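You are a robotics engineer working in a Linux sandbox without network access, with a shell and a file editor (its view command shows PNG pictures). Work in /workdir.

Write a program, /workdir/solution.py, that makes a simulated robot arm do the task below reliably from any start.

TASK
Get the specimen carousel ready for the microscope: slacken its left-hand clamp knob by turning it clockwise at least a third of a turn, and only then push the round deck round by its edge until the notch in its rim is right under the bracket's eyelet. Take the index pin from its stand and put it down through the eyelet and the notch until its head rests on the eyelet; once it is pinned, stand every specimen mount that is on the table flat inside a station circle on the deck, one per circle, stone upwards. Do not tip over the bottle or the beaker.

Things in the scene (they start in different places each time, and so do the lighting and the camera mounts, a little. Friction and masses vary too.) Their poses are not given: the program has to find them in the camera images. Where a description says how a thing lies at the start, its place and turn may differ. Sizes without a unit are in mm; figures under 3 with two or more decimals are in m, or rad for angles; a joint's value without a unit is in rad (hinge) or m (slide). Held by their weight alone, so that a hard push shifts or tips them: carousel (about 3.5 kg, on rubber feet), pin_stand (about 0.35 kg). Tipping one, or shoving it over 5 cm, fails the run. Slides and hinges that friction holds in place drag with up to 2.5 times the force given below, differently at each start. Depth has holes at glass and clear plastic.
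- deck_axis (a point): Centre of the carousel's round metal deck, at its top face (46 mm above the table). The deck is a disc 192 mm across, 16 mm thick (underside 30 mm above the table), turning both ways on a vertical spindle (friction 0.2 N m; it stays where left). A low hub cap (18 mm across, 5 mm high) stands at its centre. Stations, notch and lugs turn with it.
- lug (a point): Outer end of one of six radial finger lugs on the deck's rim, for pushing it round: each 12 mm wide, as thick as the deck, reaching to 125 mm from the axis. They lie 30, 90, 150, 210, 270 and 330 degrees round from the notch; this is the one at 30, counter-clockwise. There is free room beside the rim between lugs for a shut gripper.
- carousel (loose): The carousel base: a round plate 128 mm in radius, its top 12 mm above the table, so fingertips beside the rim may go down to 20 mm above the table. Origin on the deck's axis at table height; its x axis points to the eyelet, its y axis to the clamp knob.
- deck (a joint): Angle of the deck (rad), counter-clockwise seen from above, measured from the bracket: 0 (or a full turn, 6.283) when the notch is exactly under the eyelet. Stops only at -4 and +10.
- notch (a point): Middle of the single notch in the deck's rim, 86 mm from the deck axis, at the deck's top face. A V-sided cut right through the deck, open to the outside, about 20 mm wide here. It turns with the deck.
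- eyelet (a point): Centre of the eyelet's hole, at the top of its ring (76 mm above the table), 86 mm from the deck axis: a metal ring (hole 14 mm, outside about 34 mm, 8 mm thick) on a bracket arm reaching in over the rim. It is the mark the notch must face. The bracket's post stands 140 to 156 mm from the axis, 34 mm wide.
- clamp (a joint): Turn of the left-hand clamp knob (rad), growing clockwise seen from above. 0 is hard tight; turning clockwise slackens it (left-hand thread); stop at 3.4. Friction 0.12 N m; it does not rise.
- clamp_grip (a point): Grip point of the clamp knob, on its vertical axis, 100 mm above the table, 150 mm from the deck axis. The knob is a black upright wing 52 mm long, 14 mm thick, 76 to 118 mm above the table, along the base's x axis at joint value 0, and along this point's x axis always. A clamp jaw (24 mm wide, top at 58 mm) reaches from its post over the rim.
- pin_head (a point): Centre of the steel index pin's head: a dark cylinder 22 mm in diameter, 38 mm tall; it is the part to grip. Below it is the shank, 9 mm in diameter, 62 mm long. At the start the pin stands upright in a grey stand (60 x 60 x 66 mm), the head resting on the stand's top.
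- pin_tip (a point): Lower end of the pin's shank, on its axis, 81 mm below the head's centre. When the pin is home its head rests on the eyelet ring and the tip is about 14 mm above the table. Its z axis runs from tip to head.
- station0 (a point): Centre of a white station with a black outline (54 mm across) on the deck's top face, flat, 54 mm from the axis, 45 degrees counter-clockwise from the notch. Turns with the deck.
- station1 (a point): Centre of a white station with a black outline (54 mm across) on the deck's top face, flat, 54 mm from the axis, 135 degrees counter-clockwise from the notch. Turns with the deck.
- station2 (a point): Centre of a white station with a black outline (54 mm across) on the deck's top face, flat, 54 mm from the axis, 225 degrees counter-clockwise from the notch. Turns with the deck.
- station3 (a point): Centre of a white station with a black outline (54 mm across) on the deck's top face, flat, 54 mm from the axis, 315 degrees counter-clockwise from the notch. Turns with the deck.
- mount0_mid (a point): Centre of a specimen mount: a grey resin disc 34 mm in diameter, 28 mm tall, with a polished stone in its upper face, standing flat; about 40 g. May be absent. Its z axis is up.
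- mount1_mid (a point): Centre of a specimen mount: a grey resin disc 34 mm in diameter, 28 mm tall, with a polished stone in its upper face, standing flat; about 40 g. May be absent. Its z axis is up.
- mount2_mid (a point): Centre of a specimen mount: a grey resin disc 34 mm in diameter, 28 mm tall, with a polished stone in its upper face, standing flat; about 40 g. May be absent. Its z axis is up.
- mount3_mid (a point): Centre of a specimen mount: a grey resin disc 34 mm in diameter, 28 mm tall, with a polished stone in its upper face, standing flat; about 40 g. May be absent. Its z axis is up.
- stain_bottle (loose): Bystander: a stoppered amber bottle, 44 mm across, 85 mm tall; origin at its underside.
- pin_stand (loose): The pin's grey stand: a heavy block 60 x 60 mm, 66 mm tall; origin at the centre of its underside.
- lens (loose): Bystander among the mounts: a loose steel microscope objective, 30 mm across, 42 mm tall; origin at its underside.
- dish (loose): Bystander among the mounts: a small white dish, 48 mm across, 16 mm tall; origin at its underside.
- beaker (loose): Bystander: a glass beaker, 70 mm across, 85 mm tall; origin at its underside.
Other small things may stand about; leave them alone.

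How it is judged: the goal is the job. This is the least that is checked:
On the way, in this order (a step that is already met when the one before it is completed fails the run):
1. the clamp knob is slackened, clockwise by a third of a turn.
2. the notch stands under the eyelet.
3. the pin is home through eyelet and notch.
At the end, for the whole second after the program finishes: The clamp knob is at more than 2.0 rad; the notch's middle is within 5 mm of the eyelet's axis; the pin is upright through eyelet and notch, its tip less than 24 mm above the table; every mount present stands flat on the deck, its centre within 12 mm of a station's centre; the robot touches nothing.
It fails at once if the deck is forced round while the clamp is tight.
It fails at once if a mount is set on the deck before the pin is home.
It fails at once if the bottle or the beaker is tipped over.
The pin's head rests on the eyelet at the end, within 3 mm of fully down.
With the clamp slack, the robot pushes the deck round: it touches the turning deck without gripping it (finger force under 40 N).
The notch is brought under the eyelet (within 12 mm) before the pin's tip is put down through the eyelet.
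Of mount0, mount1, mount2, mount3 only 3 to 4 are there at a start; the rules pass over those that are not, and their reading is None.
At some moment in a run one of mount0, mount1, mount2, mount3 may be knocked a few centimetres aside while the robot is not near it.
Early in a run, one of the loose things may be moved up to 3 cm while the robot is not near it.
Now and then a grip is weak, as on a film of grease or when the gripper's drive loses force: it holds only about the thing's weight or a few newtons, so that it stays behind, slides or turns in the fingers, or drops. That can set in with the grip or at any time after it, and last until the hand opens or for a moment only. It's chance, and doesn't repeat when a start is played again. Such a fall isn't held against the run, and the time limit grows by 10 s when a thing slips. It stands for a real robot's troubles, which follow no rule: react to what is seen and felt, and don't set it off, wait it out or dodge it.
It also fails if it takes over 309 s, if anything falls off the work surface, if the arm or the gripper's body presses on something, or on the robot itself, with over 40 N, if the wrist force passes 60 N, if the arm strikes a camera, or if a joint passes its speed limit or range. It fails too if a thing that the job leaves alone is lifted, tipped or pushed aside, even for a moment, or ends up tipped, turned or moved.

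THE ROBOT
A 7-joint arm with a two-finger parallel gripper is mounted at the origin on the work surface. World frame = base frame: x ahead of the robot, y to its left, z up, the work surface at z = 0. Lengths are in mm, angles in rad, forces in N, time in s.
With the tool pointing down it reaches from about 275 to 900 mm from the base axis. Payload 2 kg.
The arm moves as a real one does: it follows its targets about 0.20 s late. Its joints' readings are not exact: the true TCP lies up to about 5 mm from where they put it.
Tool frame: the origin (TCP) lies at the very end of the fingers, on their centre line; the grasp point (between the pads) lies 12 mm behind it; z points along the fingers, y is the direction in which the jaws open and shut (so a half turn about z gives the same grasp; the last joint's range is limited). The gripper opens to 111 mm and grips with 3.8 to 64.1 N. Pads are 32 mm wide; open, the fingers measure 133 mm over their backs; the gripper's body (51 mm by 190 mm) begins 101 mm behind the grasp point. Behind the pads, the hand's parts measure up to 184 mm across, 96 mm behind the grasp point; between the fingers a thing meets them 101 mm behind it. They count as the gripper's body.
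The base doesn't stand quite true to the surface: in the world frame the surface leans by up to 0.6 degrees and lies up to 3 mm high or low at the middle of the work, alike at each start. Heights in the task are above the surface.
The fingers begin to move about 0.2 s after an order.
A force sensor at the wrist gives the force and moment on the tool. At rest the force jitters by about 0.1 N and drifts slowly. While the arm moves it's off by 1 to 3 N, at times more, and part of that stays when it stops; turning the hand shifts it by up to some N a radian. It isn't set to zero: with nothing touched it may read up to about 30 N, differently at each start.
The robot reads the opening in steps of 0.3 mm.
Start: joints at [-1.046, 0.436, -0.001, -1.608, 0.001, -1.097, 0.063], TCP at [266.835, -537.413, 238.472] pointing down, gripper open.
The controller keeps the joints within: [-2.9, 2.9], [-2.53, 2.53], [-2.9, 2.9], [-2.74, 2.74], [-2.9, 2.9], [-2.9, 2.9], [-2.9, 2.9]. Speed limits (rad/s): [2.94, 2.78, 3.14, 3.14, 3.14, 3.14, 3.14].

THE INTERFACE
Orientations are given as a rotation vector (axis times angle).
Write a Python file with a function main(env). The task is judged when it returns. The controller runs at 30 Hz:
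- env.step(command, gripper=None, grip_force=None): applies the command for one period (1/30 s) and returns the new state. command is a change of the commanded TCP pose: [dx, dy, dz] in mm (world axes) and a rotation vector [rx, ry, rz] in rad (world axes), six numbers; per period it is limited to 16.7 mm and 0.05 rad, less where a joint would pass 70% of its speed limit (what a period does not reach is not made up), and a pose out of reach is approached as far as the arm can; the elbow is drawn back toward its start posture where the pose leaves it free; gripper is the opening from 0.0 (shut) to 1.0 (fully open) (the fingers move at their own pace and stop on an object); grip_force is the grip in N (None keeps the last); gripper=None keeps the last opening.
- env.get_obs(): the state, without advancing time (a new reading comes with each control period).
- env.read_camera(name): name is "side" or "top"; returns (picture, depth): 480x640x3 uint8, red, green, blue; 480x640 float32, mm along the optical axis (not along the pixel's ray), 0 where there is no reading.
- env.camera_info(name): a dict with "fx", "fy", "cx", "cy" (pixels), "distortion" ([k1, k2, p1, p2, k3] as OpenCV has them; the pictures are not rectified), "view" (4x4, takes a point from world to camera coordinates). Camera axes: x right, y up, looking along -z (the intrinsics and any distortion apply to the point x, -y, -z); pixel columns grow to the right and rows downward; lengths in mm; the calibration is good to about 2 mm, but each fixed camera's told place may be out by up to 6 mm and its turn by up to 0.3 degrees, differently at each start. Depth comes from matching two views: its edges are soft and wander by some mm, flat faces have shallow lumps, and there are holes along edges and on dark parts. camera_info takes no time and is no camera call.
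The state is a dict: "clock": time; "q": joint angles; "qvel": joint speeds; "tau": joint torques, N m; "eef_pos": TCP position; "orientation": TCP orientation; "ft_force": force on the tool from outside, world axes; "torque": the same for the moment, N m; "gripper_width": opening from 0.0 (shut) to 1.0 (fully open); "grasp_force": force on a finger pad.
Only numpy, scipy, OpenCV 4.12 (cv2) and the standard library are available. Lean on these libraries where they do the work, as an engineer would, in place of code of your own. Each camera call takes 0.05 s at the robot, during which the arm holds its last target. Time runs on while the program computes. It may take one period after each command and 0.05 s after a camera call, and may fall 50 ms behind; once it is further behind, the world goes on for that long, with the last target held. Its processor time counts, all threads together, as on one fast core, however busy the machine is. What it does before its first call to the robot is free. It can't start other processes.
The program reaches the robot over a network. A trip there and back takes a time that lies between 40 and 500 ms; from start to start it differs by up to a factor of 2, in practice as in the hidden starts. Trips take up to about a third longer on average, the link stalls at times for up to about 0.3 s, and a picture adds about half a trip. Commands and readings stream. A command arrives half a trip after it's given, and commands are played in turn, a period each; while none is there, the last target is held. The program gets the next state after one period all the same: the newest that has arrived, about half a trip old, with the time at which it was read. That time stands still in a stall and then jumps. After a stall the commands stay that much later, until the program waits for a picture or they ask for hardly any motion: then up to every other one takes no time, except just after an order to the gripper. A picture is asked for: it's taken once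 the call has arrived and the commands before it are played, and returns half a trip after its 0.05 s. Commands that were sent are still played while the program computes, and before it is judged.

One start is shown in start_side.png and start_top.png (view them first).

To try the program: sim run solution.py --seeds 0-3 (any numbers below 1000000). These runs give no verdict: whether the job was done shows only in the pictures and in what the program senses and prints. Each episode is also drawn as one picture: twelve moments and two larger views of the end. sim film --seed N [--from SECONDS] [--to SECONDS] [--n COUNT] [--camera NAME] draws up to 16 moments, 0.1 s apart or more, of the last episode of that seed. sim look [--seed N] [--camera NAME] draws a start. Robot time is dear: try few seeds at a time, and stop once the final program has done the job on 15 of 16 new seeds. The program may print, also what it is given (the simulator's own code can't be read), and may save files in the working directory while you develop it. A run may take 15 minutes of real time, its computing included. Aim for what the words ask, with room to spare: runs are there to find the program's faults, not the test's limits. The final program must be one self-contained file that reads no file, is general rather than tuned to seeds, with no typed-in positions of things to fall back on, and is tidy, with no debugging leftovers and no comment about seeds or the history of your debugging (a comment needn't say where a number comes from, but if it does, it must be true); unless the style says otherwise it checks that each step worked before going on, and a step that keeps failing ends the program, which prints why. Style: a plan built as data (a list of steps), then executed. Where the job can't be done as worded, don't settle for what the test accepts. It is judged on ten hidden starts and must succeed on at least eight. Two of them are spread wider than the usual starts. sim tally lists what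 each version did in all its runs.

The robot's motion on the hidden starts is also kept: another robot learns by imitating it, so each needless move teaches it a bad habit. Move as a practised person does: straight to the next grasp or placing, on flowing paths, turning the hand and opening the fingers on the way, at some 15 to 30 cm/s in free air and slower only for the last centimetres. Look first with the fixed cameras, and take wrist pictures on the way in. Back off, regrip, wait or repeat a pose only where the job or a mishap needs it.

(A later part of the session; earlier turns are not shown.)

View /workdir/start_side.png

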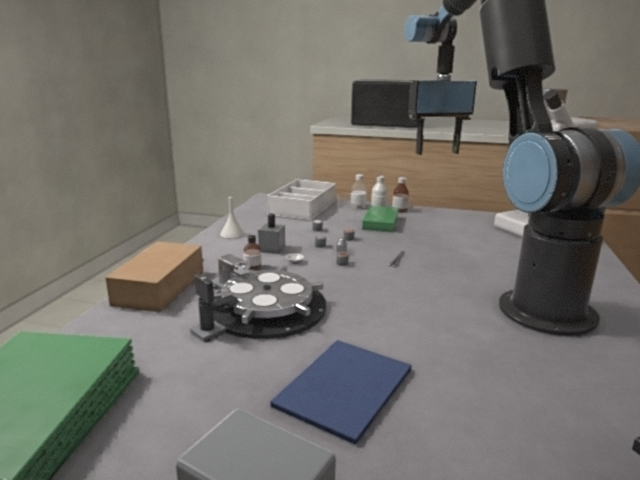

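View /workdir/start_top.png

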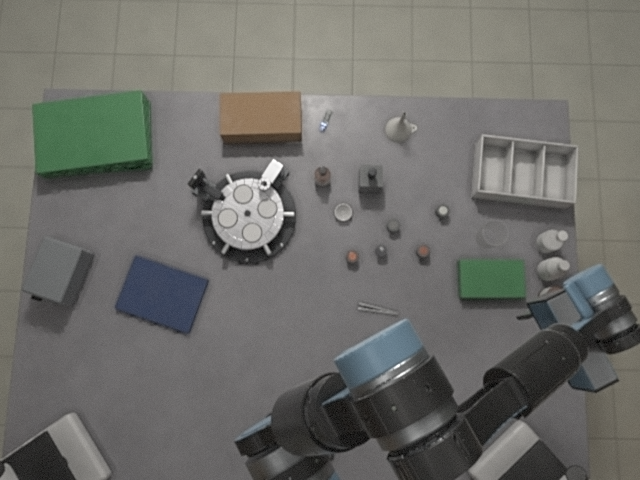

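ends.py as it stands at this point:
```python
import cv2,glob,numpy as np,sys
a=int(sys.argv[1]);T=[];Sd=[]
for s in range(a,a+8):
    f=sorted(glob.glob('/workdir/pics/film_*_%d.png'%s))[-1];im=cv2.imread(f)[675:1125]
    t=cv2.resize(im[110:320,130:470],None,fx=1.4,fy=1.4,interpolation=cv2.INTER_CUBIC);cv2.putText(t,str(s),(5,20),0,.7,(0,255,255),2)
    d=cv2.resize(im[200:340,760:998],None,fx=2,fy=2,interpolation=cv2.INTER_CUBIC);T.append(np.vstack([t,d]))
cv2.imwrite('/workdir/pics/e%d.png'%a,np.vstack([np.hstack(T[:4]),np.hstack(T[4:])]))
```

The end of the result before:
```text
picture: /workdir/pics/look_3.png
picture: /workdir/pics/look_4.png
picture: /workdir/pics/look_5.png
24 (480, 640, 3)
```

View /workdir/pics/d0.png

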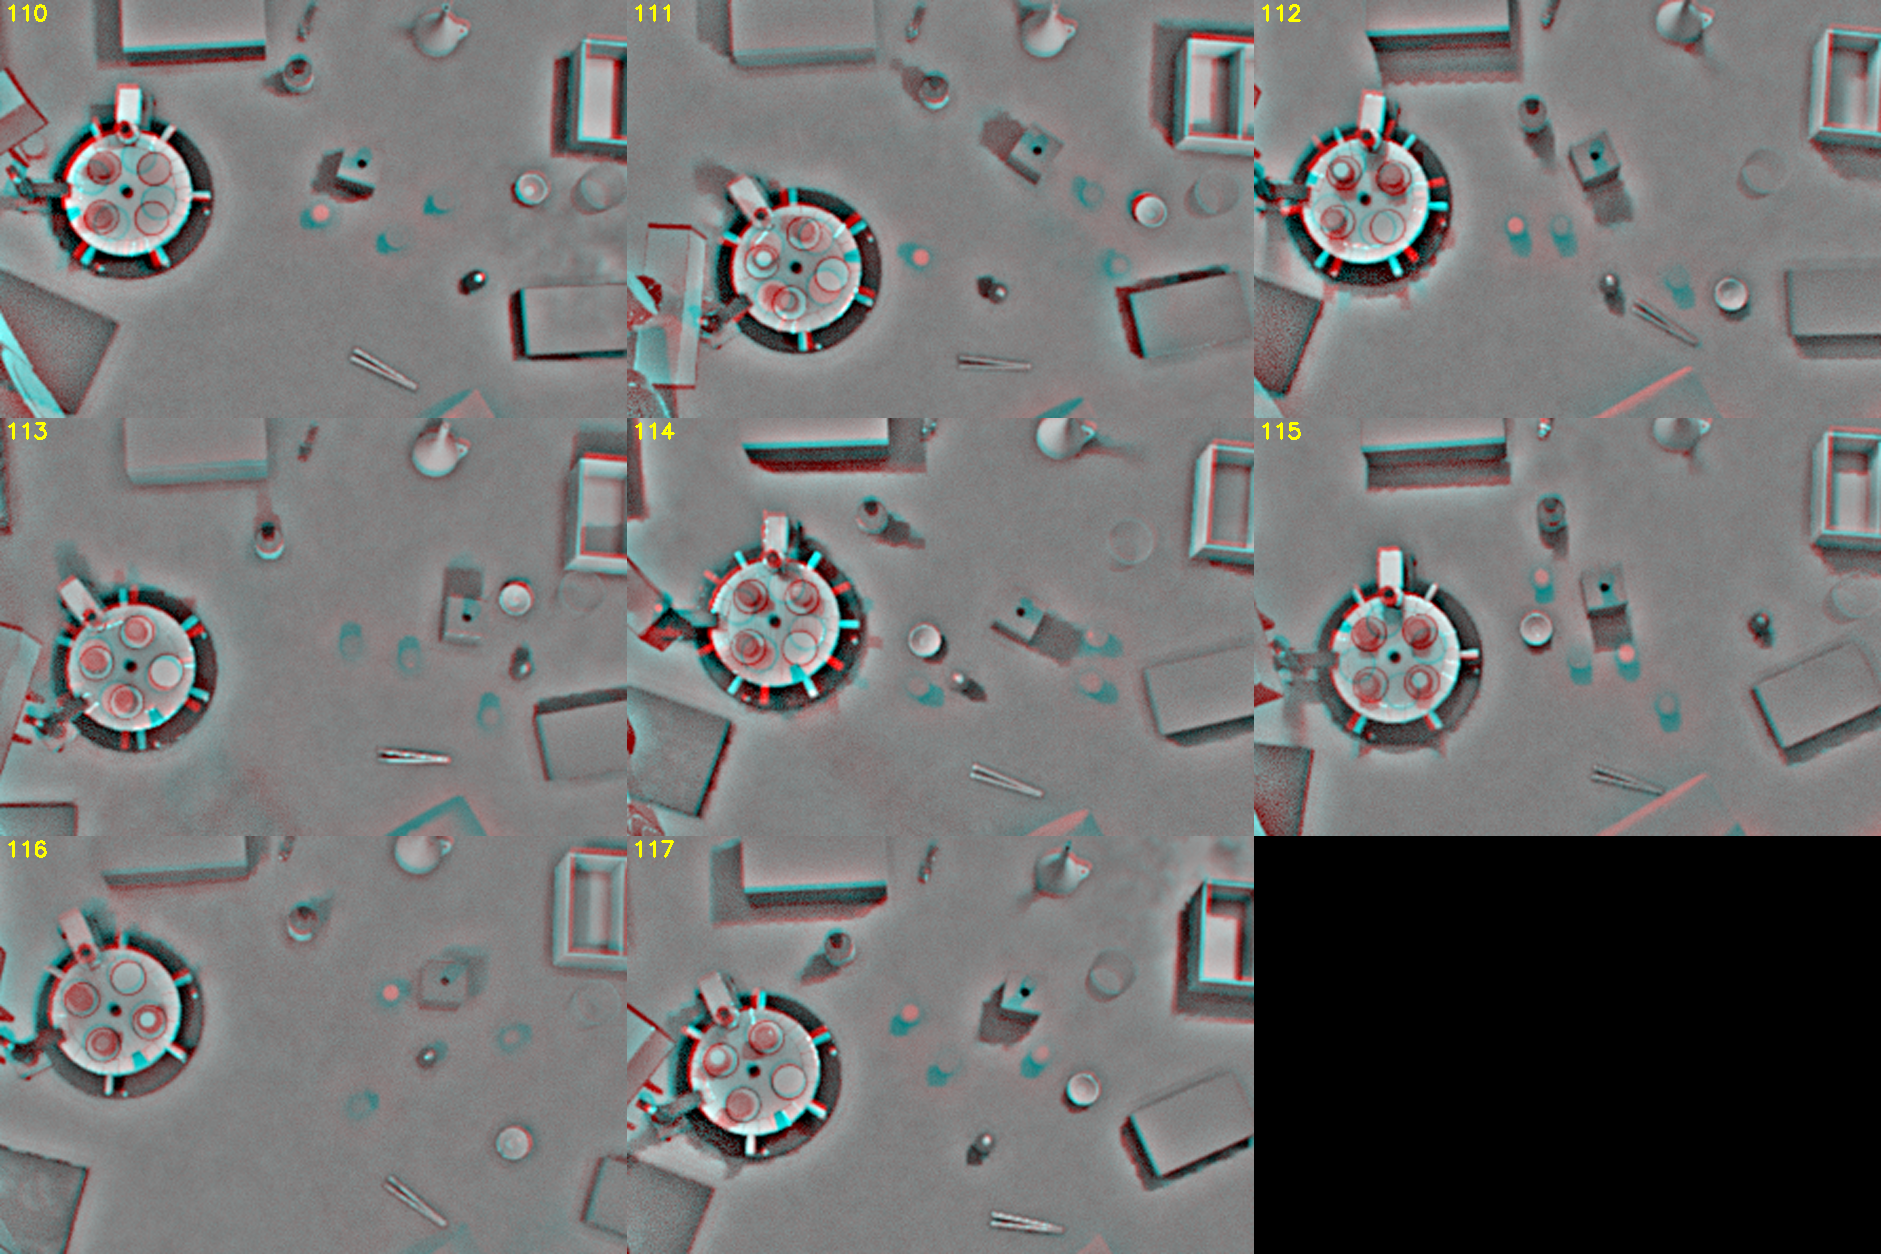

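```bash
cd /workdir && python - <<'E'
import cv2,glob,re,numpy as np
fs=re.findall(r'/workdir/\S+png',open('/workdir/looks.txt').read())
seeds=list(range(110,118))+list(range(200,216))
ims=[]
for s,f in zip(seeds,fs):
    a=cv2.resize(cv2.imread(f),(600,450),interpolation=cv2.INTER_AREA)
    g=sorted(glob.glob('/workdir/pics/film_*_%d.png'%s))[0];b=cv2.imread(g)[675:1125,:600]
    A,B=[cv2.cvtColor(x,6).astype(np.float32) for x in(a,b)]
    A,B=[np.clip(128+250*(np.log(cv2.GaussianBlur(x,(0,0),.6)+15)-cv2.GaussianBlur(np.log(x+15),(0,0),9)),0,255).astype(np.float32) for x in(A,B)]
    m=np.zeros((450,600),np.uint8);m[20:165,190:590]=1;m[165:290,440:590]=1
    W=np.eye(2,3,dtype=np.float32)
    _,W=cv2.findTransformECC(B,A,W,cv2.MOTION_AFFINE,(3,100,1e-6),m,3)
    A=cv2.warpAffine(A,W,(600,450),flags=cv2.INTER_CUBIC+cv2.WARP_INVERSE_MAP)
    im=np.dstack([B,B,A]).clip(0,255).astype(np.uint8)[125:320,160:480]
    im=cv2.resize(im,None,fx=2,fy=2,interpolation=cv2.INTER_CUBIC);cv2.putText(im,str(s),(5,20),0,.7,(0,255,255),2);ims.append(im)
for n in range(3):
    I=ims[8*n:8*n+8]+[ims[0]*0];cv2.imwrite('/workdir/pics/d%d.png'%n,np.vstack([np.hstack(I[i:i+3]) for i in(0,3,6)]))
E
```

View /workdir/pics/d0.png

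View /workdir/pics/d1.png

View /workdir/pics/d2.png

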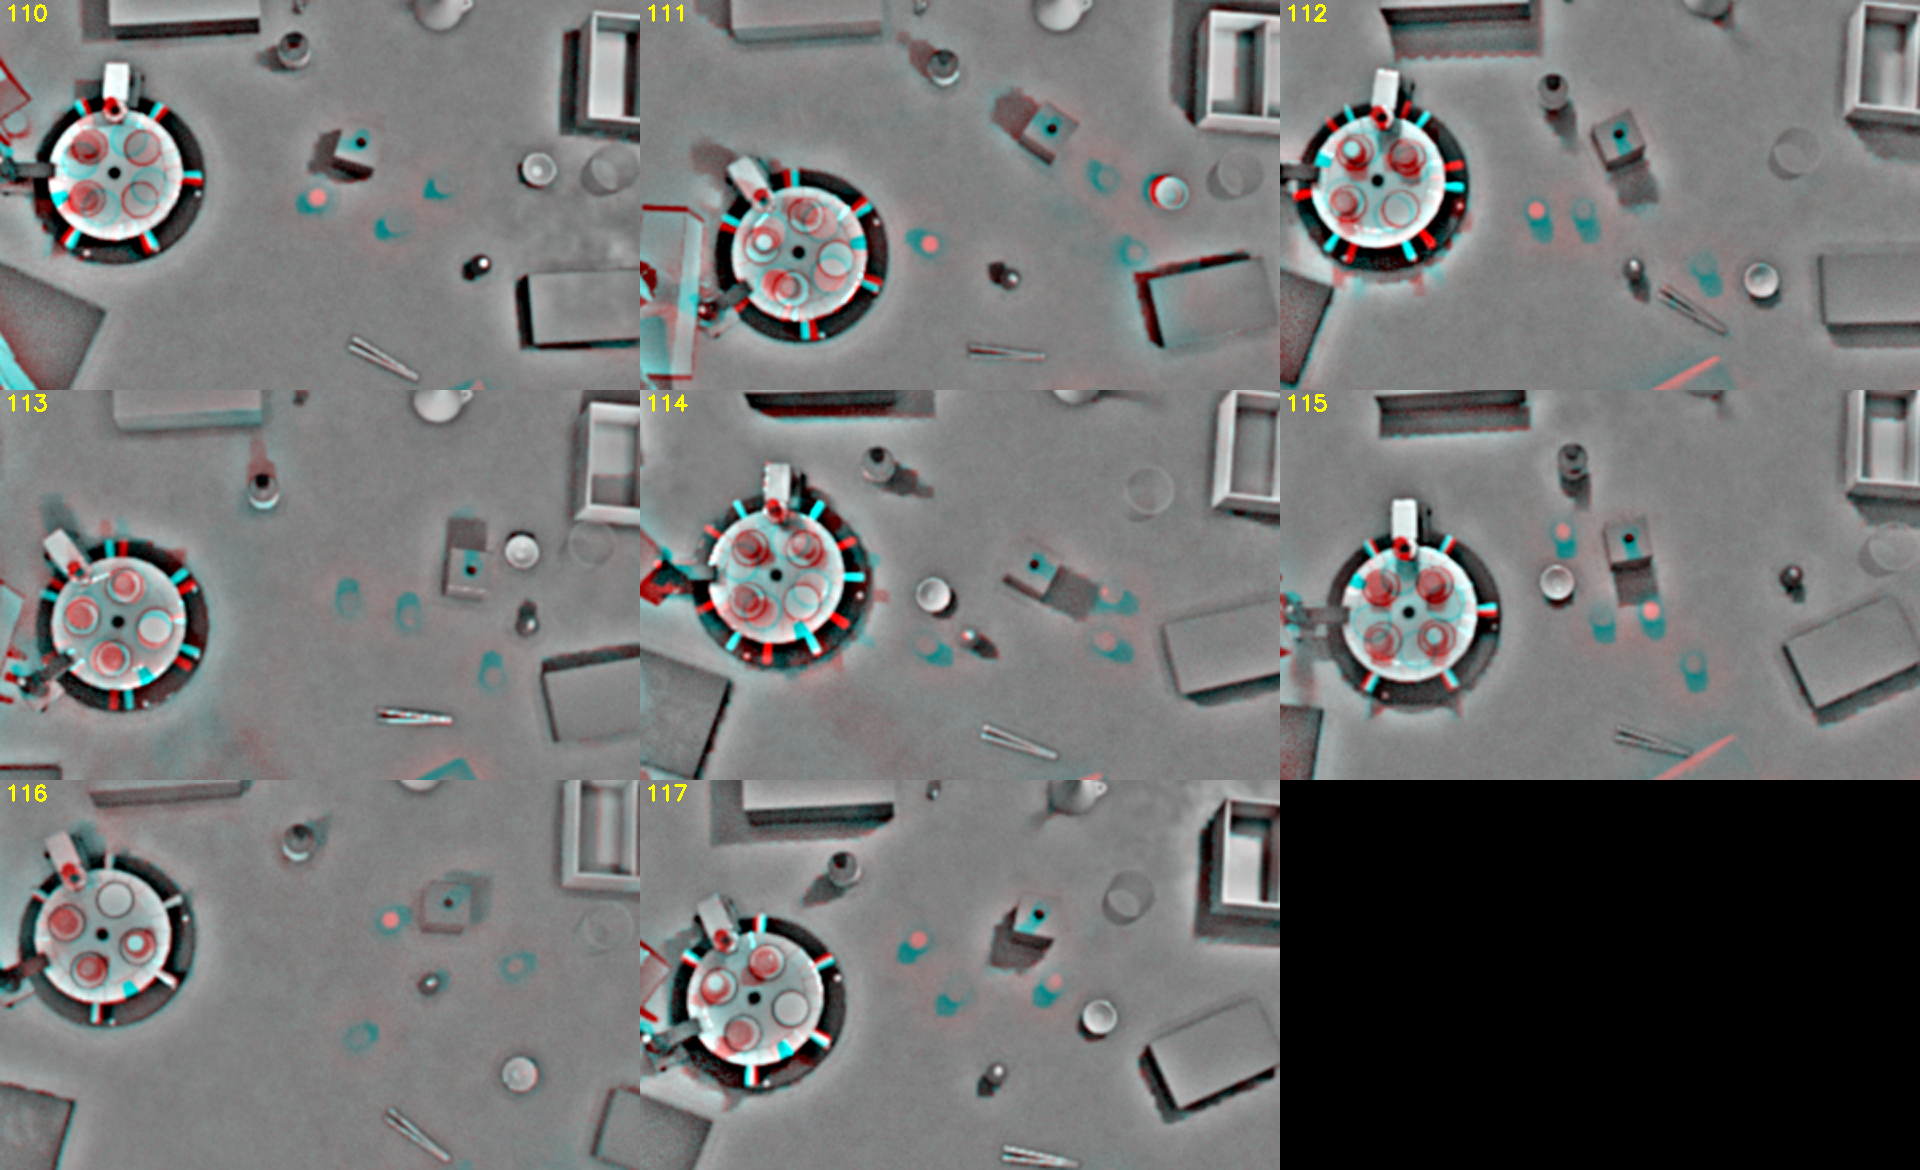

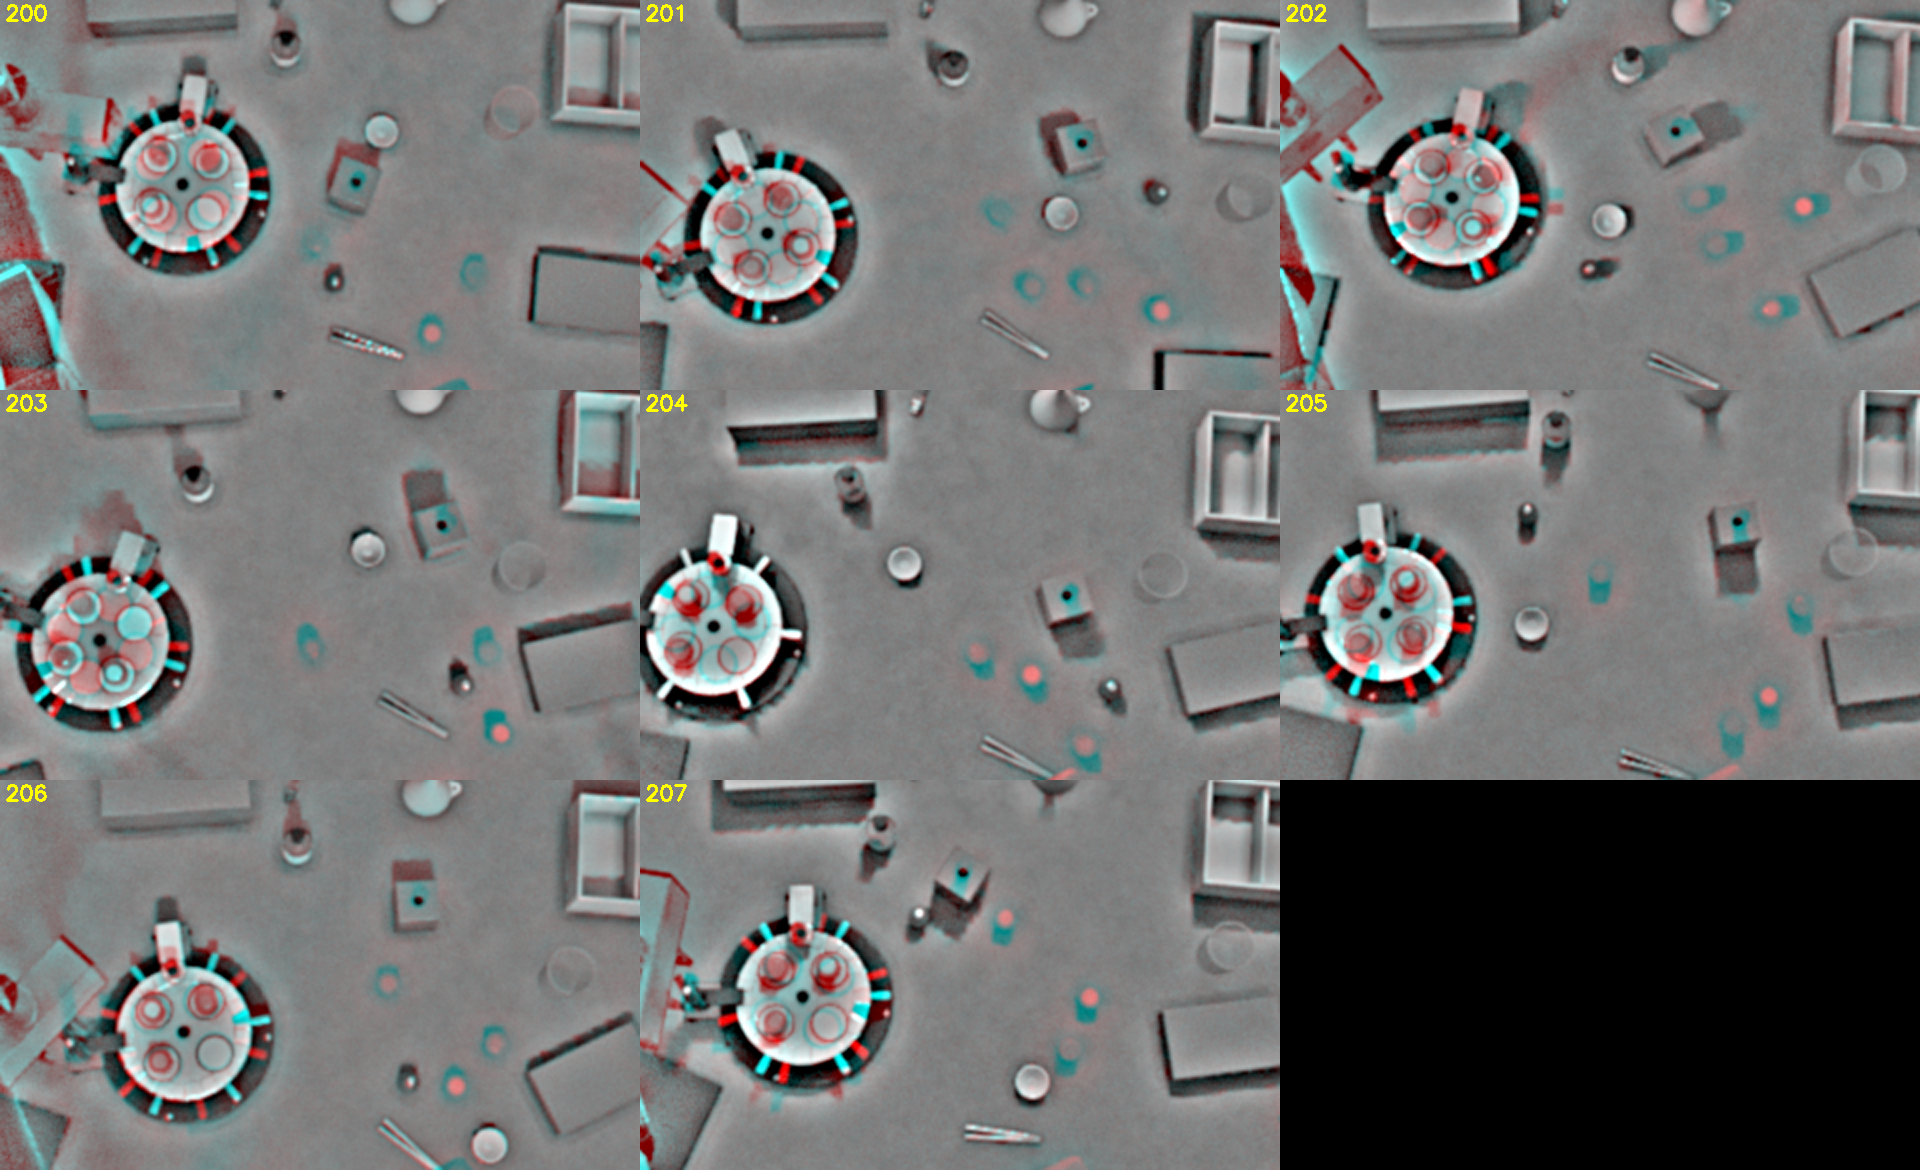

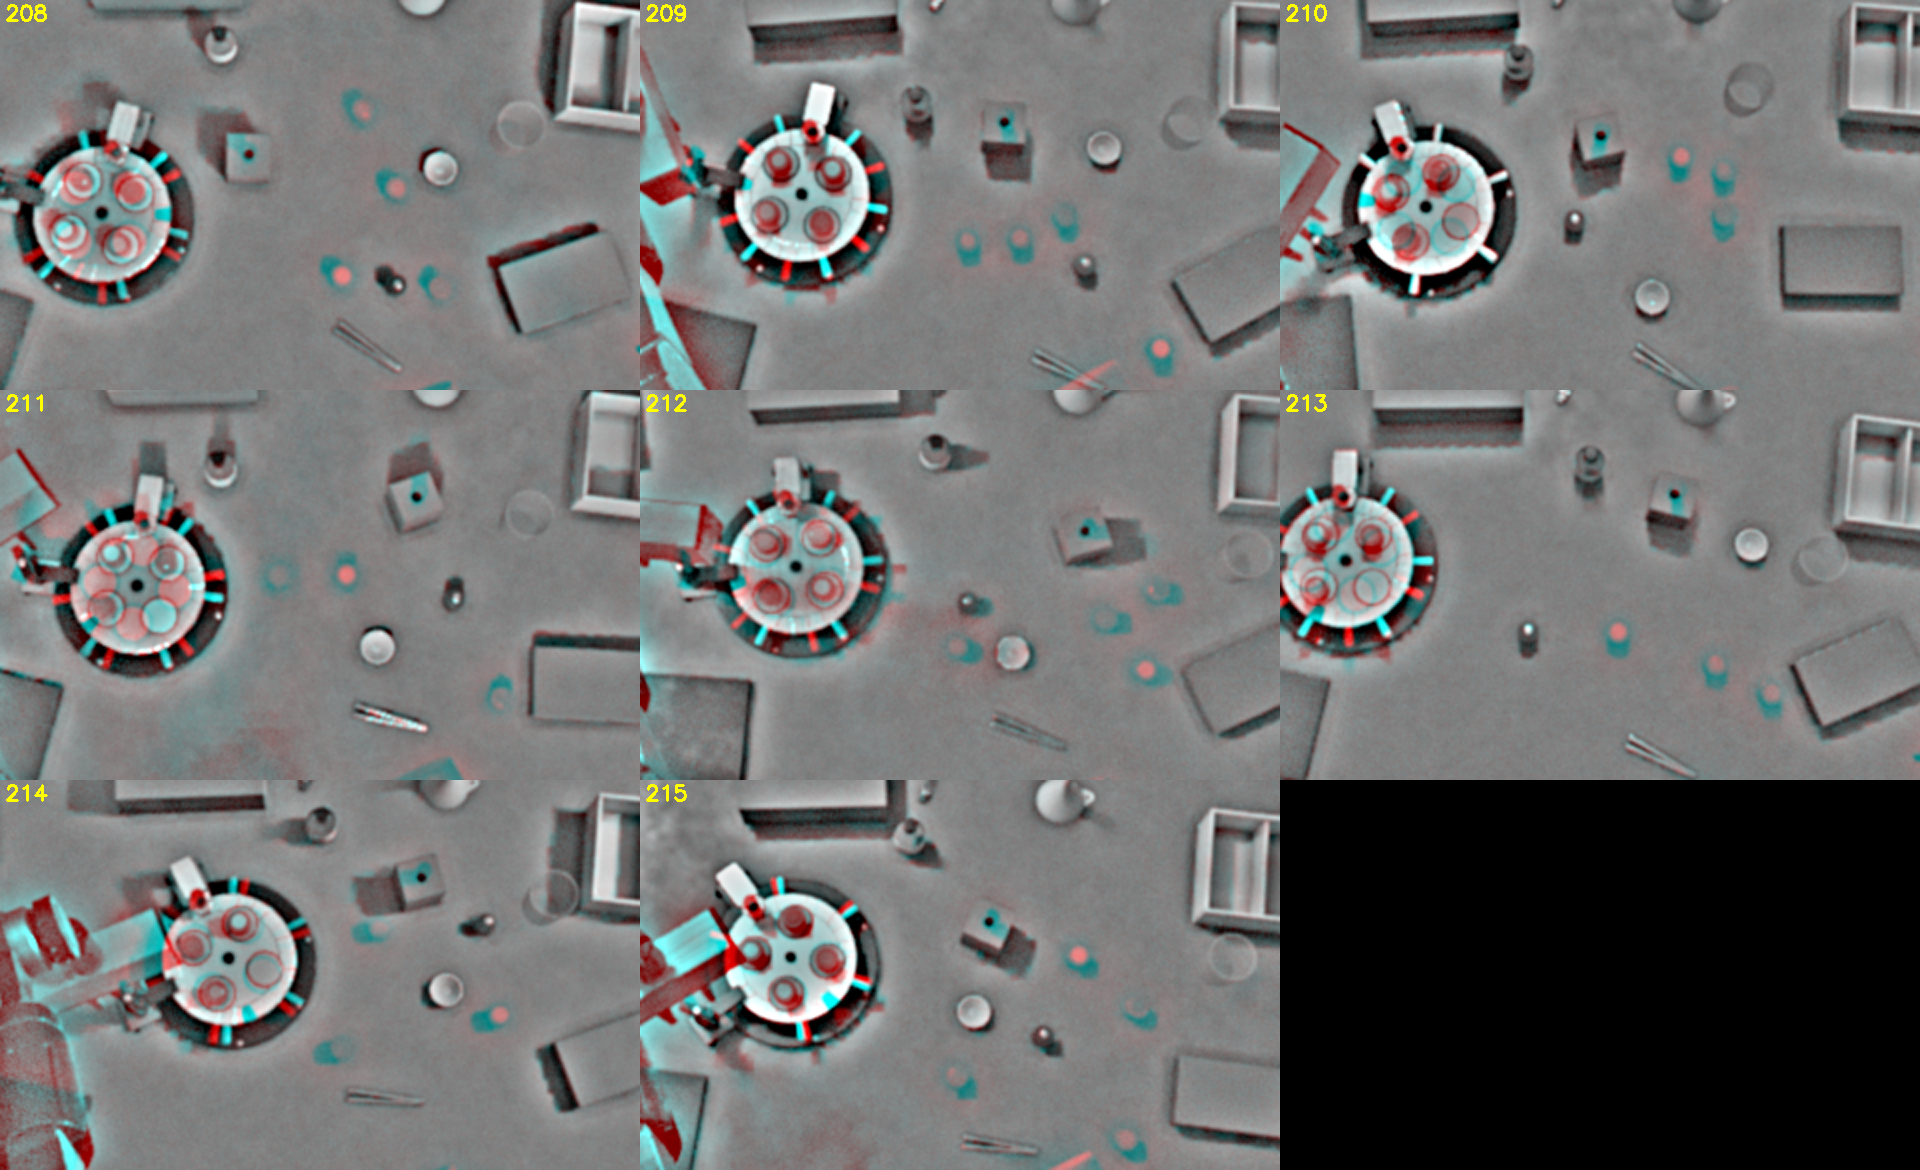

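```bash
cd /workdir && sim film --seed 111 --from 0 --to 57 --n 16 --camera top > l.txt; sim film --seed 111 --from 40 --to 46 --n 16 --camera side >> l.txt; cat l.txt; python - <<'E'
import cv2,re,numpy as np
f=re.findall(r'/workdir/\S+png',open('/workdir/l.txt').read())
im=cv2.imread(f[0]);o=[]
for i in range(16):
    t=im[225*(i//4):225*(i//4)+225,300*(i%4):300*(i%4)+300]
    c=cv2.resize(t[85:135,185:235],None,fx=5,fy=5,interpolation=cv2.INTER_CUBIC);c[:14,:70]=t[:14,:70];cv2.line(c,(135,0),(135,250),(0,0,255));o.append(c)
cv2.imwrite('/workdir/pics/a.png',np.vstack([np.hstack(o[:8]),np.hstack(o[8:])]))
E
```

View /workdir/pics/a.png

```text
picture: /workdir/pics/part_9_111.png
picture: /workdir/pics/part_10_111.png
```

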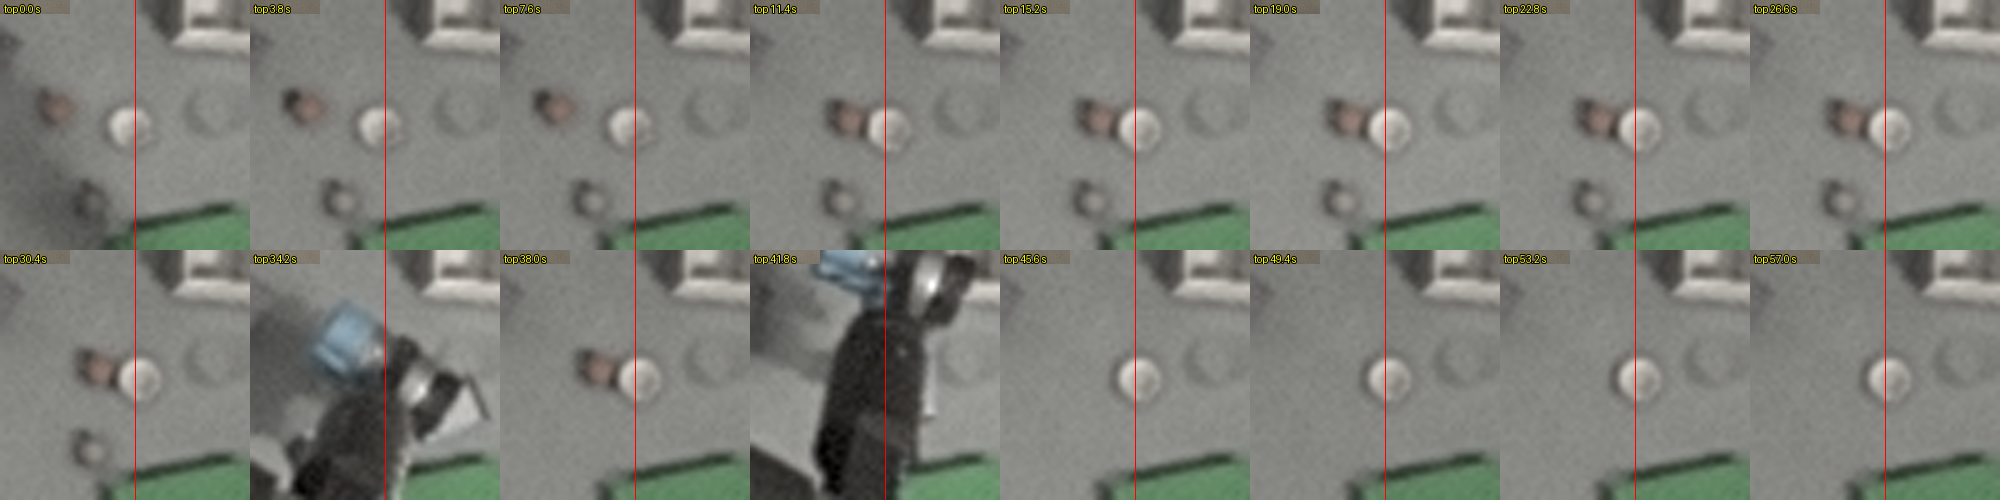

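View /workdir/pics/part_8_202.png

```bash
cd /workdir && grep -n "^import\|^from\|open(\|seed\|debug\|TODO" solution.py; grep -n "#" solution.py | cut -c1-170; sed -n '/^Step = /,$p' solution.py; sim tally | tail -2
```

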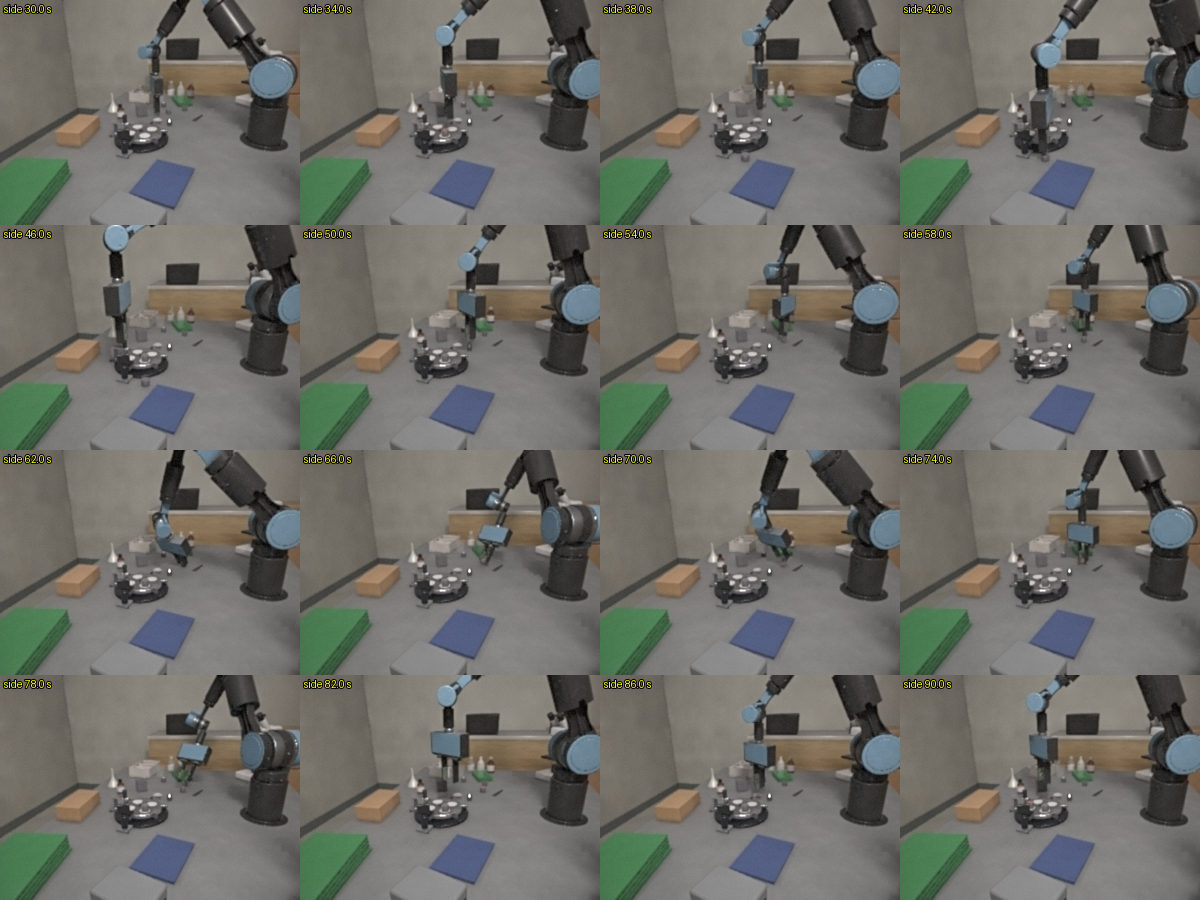

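```text
8:from collections import Counter, namedtuple
10:import cv2
11:import numpy as np
12:from scipy import ndimage
13:from scipy.spatial import cKDTree
14:from scipy.spatial.transform import Rotation
770:    def open(self, width):
848:        self.open(width)
1062:                arm.open(pending.pop())
1510:        arm.open(56)
16:# The things
26:# The robot
32:# How the job is done
37:PIN_GRIP = 24.0                        # fingertips above the underside of the pin's head
39:FEELING_FORCE, PIVOT_FORCE = 7.0, 3.8  # grips in which the pin can slide, and swing
40:TUMBLE_TILT = np.radians(35)           # the hand leans this far each way to tip a mount over
41:RUN_UP = 0.07                          # the fingers come down this far round behind a lug
42:FREE_ARC = np.radians([115, 338])      # where shut fingers pass between clamp and bracket
43:NOTCH_TOLERANCE, NOTCH_DRIFT = 2.6 / EYELET_R, 3.8 / EYELET_R    # when pushed, and once pinned
45:OWN_RADIUS, SOFT_RADIUS = 24.0, 32.0   # what belongs to a gripped thing: in truth, and in the depth
46:CROWDED = 65.0                         # a mount this near another may keep the fingers from it
47:KNOCK_RANGE = 130.0                    # a mount this near may be knocked under the fingers
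48:# Where to try the pin, along and across the pads, if its tip keeps landing on the eyelet.
63:# ---------------------------------------------------------------- geometry
102:# An outline is (points, tangents); seen by the camera, its bright side is left of the tangents.
134:# ---------------------------------------------------------------- cameras
240:# ---------------------------------------------------------------- finding things
375:    # The stations leave four places for the notch and the lugs two.  Of those it is the lower
376:    # and darker one, or the one under the clamp jaw or the bracket if the other shows no cut.
448:        self.suspect = False       # whether it has been let fall and its stone not seen since
449:        self.fallen = False        # whether it lies on its side or stands stone downwards
450:        self.doubted = False       # whether the side camera has once failed to find it
496:    if blue - red > 0.15 or green - (red + blue) / 2 > 0.12:    # resin and steel are grey
498:    # A stone's face is coloured or even in tone; the lens is taller, steel grey and glints.
568:    return np.clip(higher - np.clip(PAD_HALF - half, 0, 2), -9, 7)    # blur shrinks dark shapes
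582:    # The head is a dark block that shows below the fingers, lighter on both sides and beneath.
606:    # The shank is two parallel edges that the depth picture puts in front of the background.
620:    # Averaged along its true direction, the shank's streaks of light and shade stay sharpest.
625:    if sharpness.max() > 0.085:    # the polished shank may well vanish against the background
695:# ---------------------------------------------------------------- the arm
871:# ---------------------------------------------------------------- what is known of the scene
877:        self.planes = {}           # the table's slopes and height according to each camera
878:        self.table = None          # the top view, with what the arm hides filled in from earlier ones
879:        self.unseen = None         # pixels that the arm hid in the last top view
885:        self.dropped = False       # whether a mount has had a fall, and so may lie any way up
918:        crown = crown[np.isfinite(crown)]    # the dark head may leave a hole in the depth
938:        # The lens is the one on the table that is most like it; it is remembered while out of view.
1003:# ---------------------------------------------------------------- the job
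1009:        self.wing = None           # bearing of the knob's wing
1010:        self.turned = 0.0          # how far the knob has been turned
1011:        self.on_knob = []          # hand poses while it held the knob
1012:        self.back_off = np.zeros(5)    # a small move that frees the fingers before they rise
1014:        self.height_known = False  # whether the side camera has seen how high the fingertips are
1015:        self.stand = None          # where the pin was taken from
1016:        self.pin_hang = PIN_GRIP   # how far the underside of the held pin's head is below the fingertips
1017:        self.before_pin = None     # the top view from before the pin was taken
1021:    # ---- moving about
1124:    # ---- first look
1137:        # Cameras and base are about equally unsure of the table's height, so they meet halfway.
1142:    # ---- the clamp
1175:        # Give way to the knob while turning it, and note where it holds the hand.
1187:        diagonal = np.hypot(arm.width, 2 * PAD_HALF)    # jaws pried apart have left the wing behind
1195:        # The jaws' middle plane passed through the knob's axis at every yaw: solve for the axis.
1204:    # ---- the deck
1275:    # ---- the pin
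1338:        # The pin will not hang quite plumb.  With the shank behind the hand, the wrist makes up
1339:        # for that by leaning toward the base, where it has reach to spare.
1397:    # ---- the mounts
1425:            if not arm.follow(path, 4.0, Touch(arm, np.inf, 6.0)):    # so slow that a landing does no harm
1450:                    # From the table, far stations come first, so that loads need not pass over full ones.
1474:            if hand is None:    # it has to wait on the table
1489:    # ---- a mount that has fallen over
1494:        marks = abs(table.grey - cv2.blur(table.grey, (15, 15))) > 0.12    # things too flat for the depth
1538:        # It is laid down with its axis, if that is level, along the way the hand can lean.
1566:    # ---- last look
1575:            self.step_aside(over=self.stand)    # it may have fallen where the arm now hides it
1587:# ---------------------------------------------------------------- the plan
Step = namedtuple("Step", "name action is_done tries")


def build_plan(job):
    scene = job.scene
    return [
        Step("survey the table", job.survey, lambda: scene.carousel is not None, 3),
        Step("slacken the clamp", job.slacken_clamp, lambda: job.slack, 5),
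        Step("push the notch under the eyelet", job.index_deck,
             lambda: abs(scene.carousel.notch_error) < (NOTCH_DRIFT if scene.pinned else NOTCH_TOLERANCE), 4),
        Step("pin the deck", job.pin_deck, lambda: scene.pinned, 5),
        Step("stand a fallen mount up", job.right_mount, lambda: not any(m.fallen for m in scene.mounts), 6),
        Step("load a mount", job.load_mount, lambda: not scene.unseated, 14),
        Step("withdraw and inspect", job.inspect, lambda: job.inspected, 6),
    ]


def main(env):
    """Always take the first step of the plan whose goal does not hold."""
    job = Job(env)
    plan = build_plan(job)
    tried, trouble = Counter(), "its goal is not reached"
    while step := next((step for step in plan if not step.is_done()), None):
        if tried[step.name] == step.tries:
            print("Stopped: could not %s: %s." % (step.name, trouble))
            return
        tried[step.name] += 1
        try:
            step.action()
            outcome = "done"
        except StepFailed as why:
            outcome = trouble = str(why)
        except Stuck as why:
            outcome = trouble = str(why)
            tried[step.name] = step.tries
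        print("%5.1f s  %s: %s" % (job.arm.state["clock"], step.name, outcome))
    print("The carousel is ready: %s." % job.summary())
version 22, solution.py: 8 runs, on seeds 110-117; peak wrist force 31 N, highest fall 7 mm, largest shift of a thing to be left alone 11 mm
version 23, solution.py as it stands: 16 runs, on seeds 200-215; peak wrist force 30 N, highest fall 6 mm, largest shift of a thing to be left alone 6 mm
```

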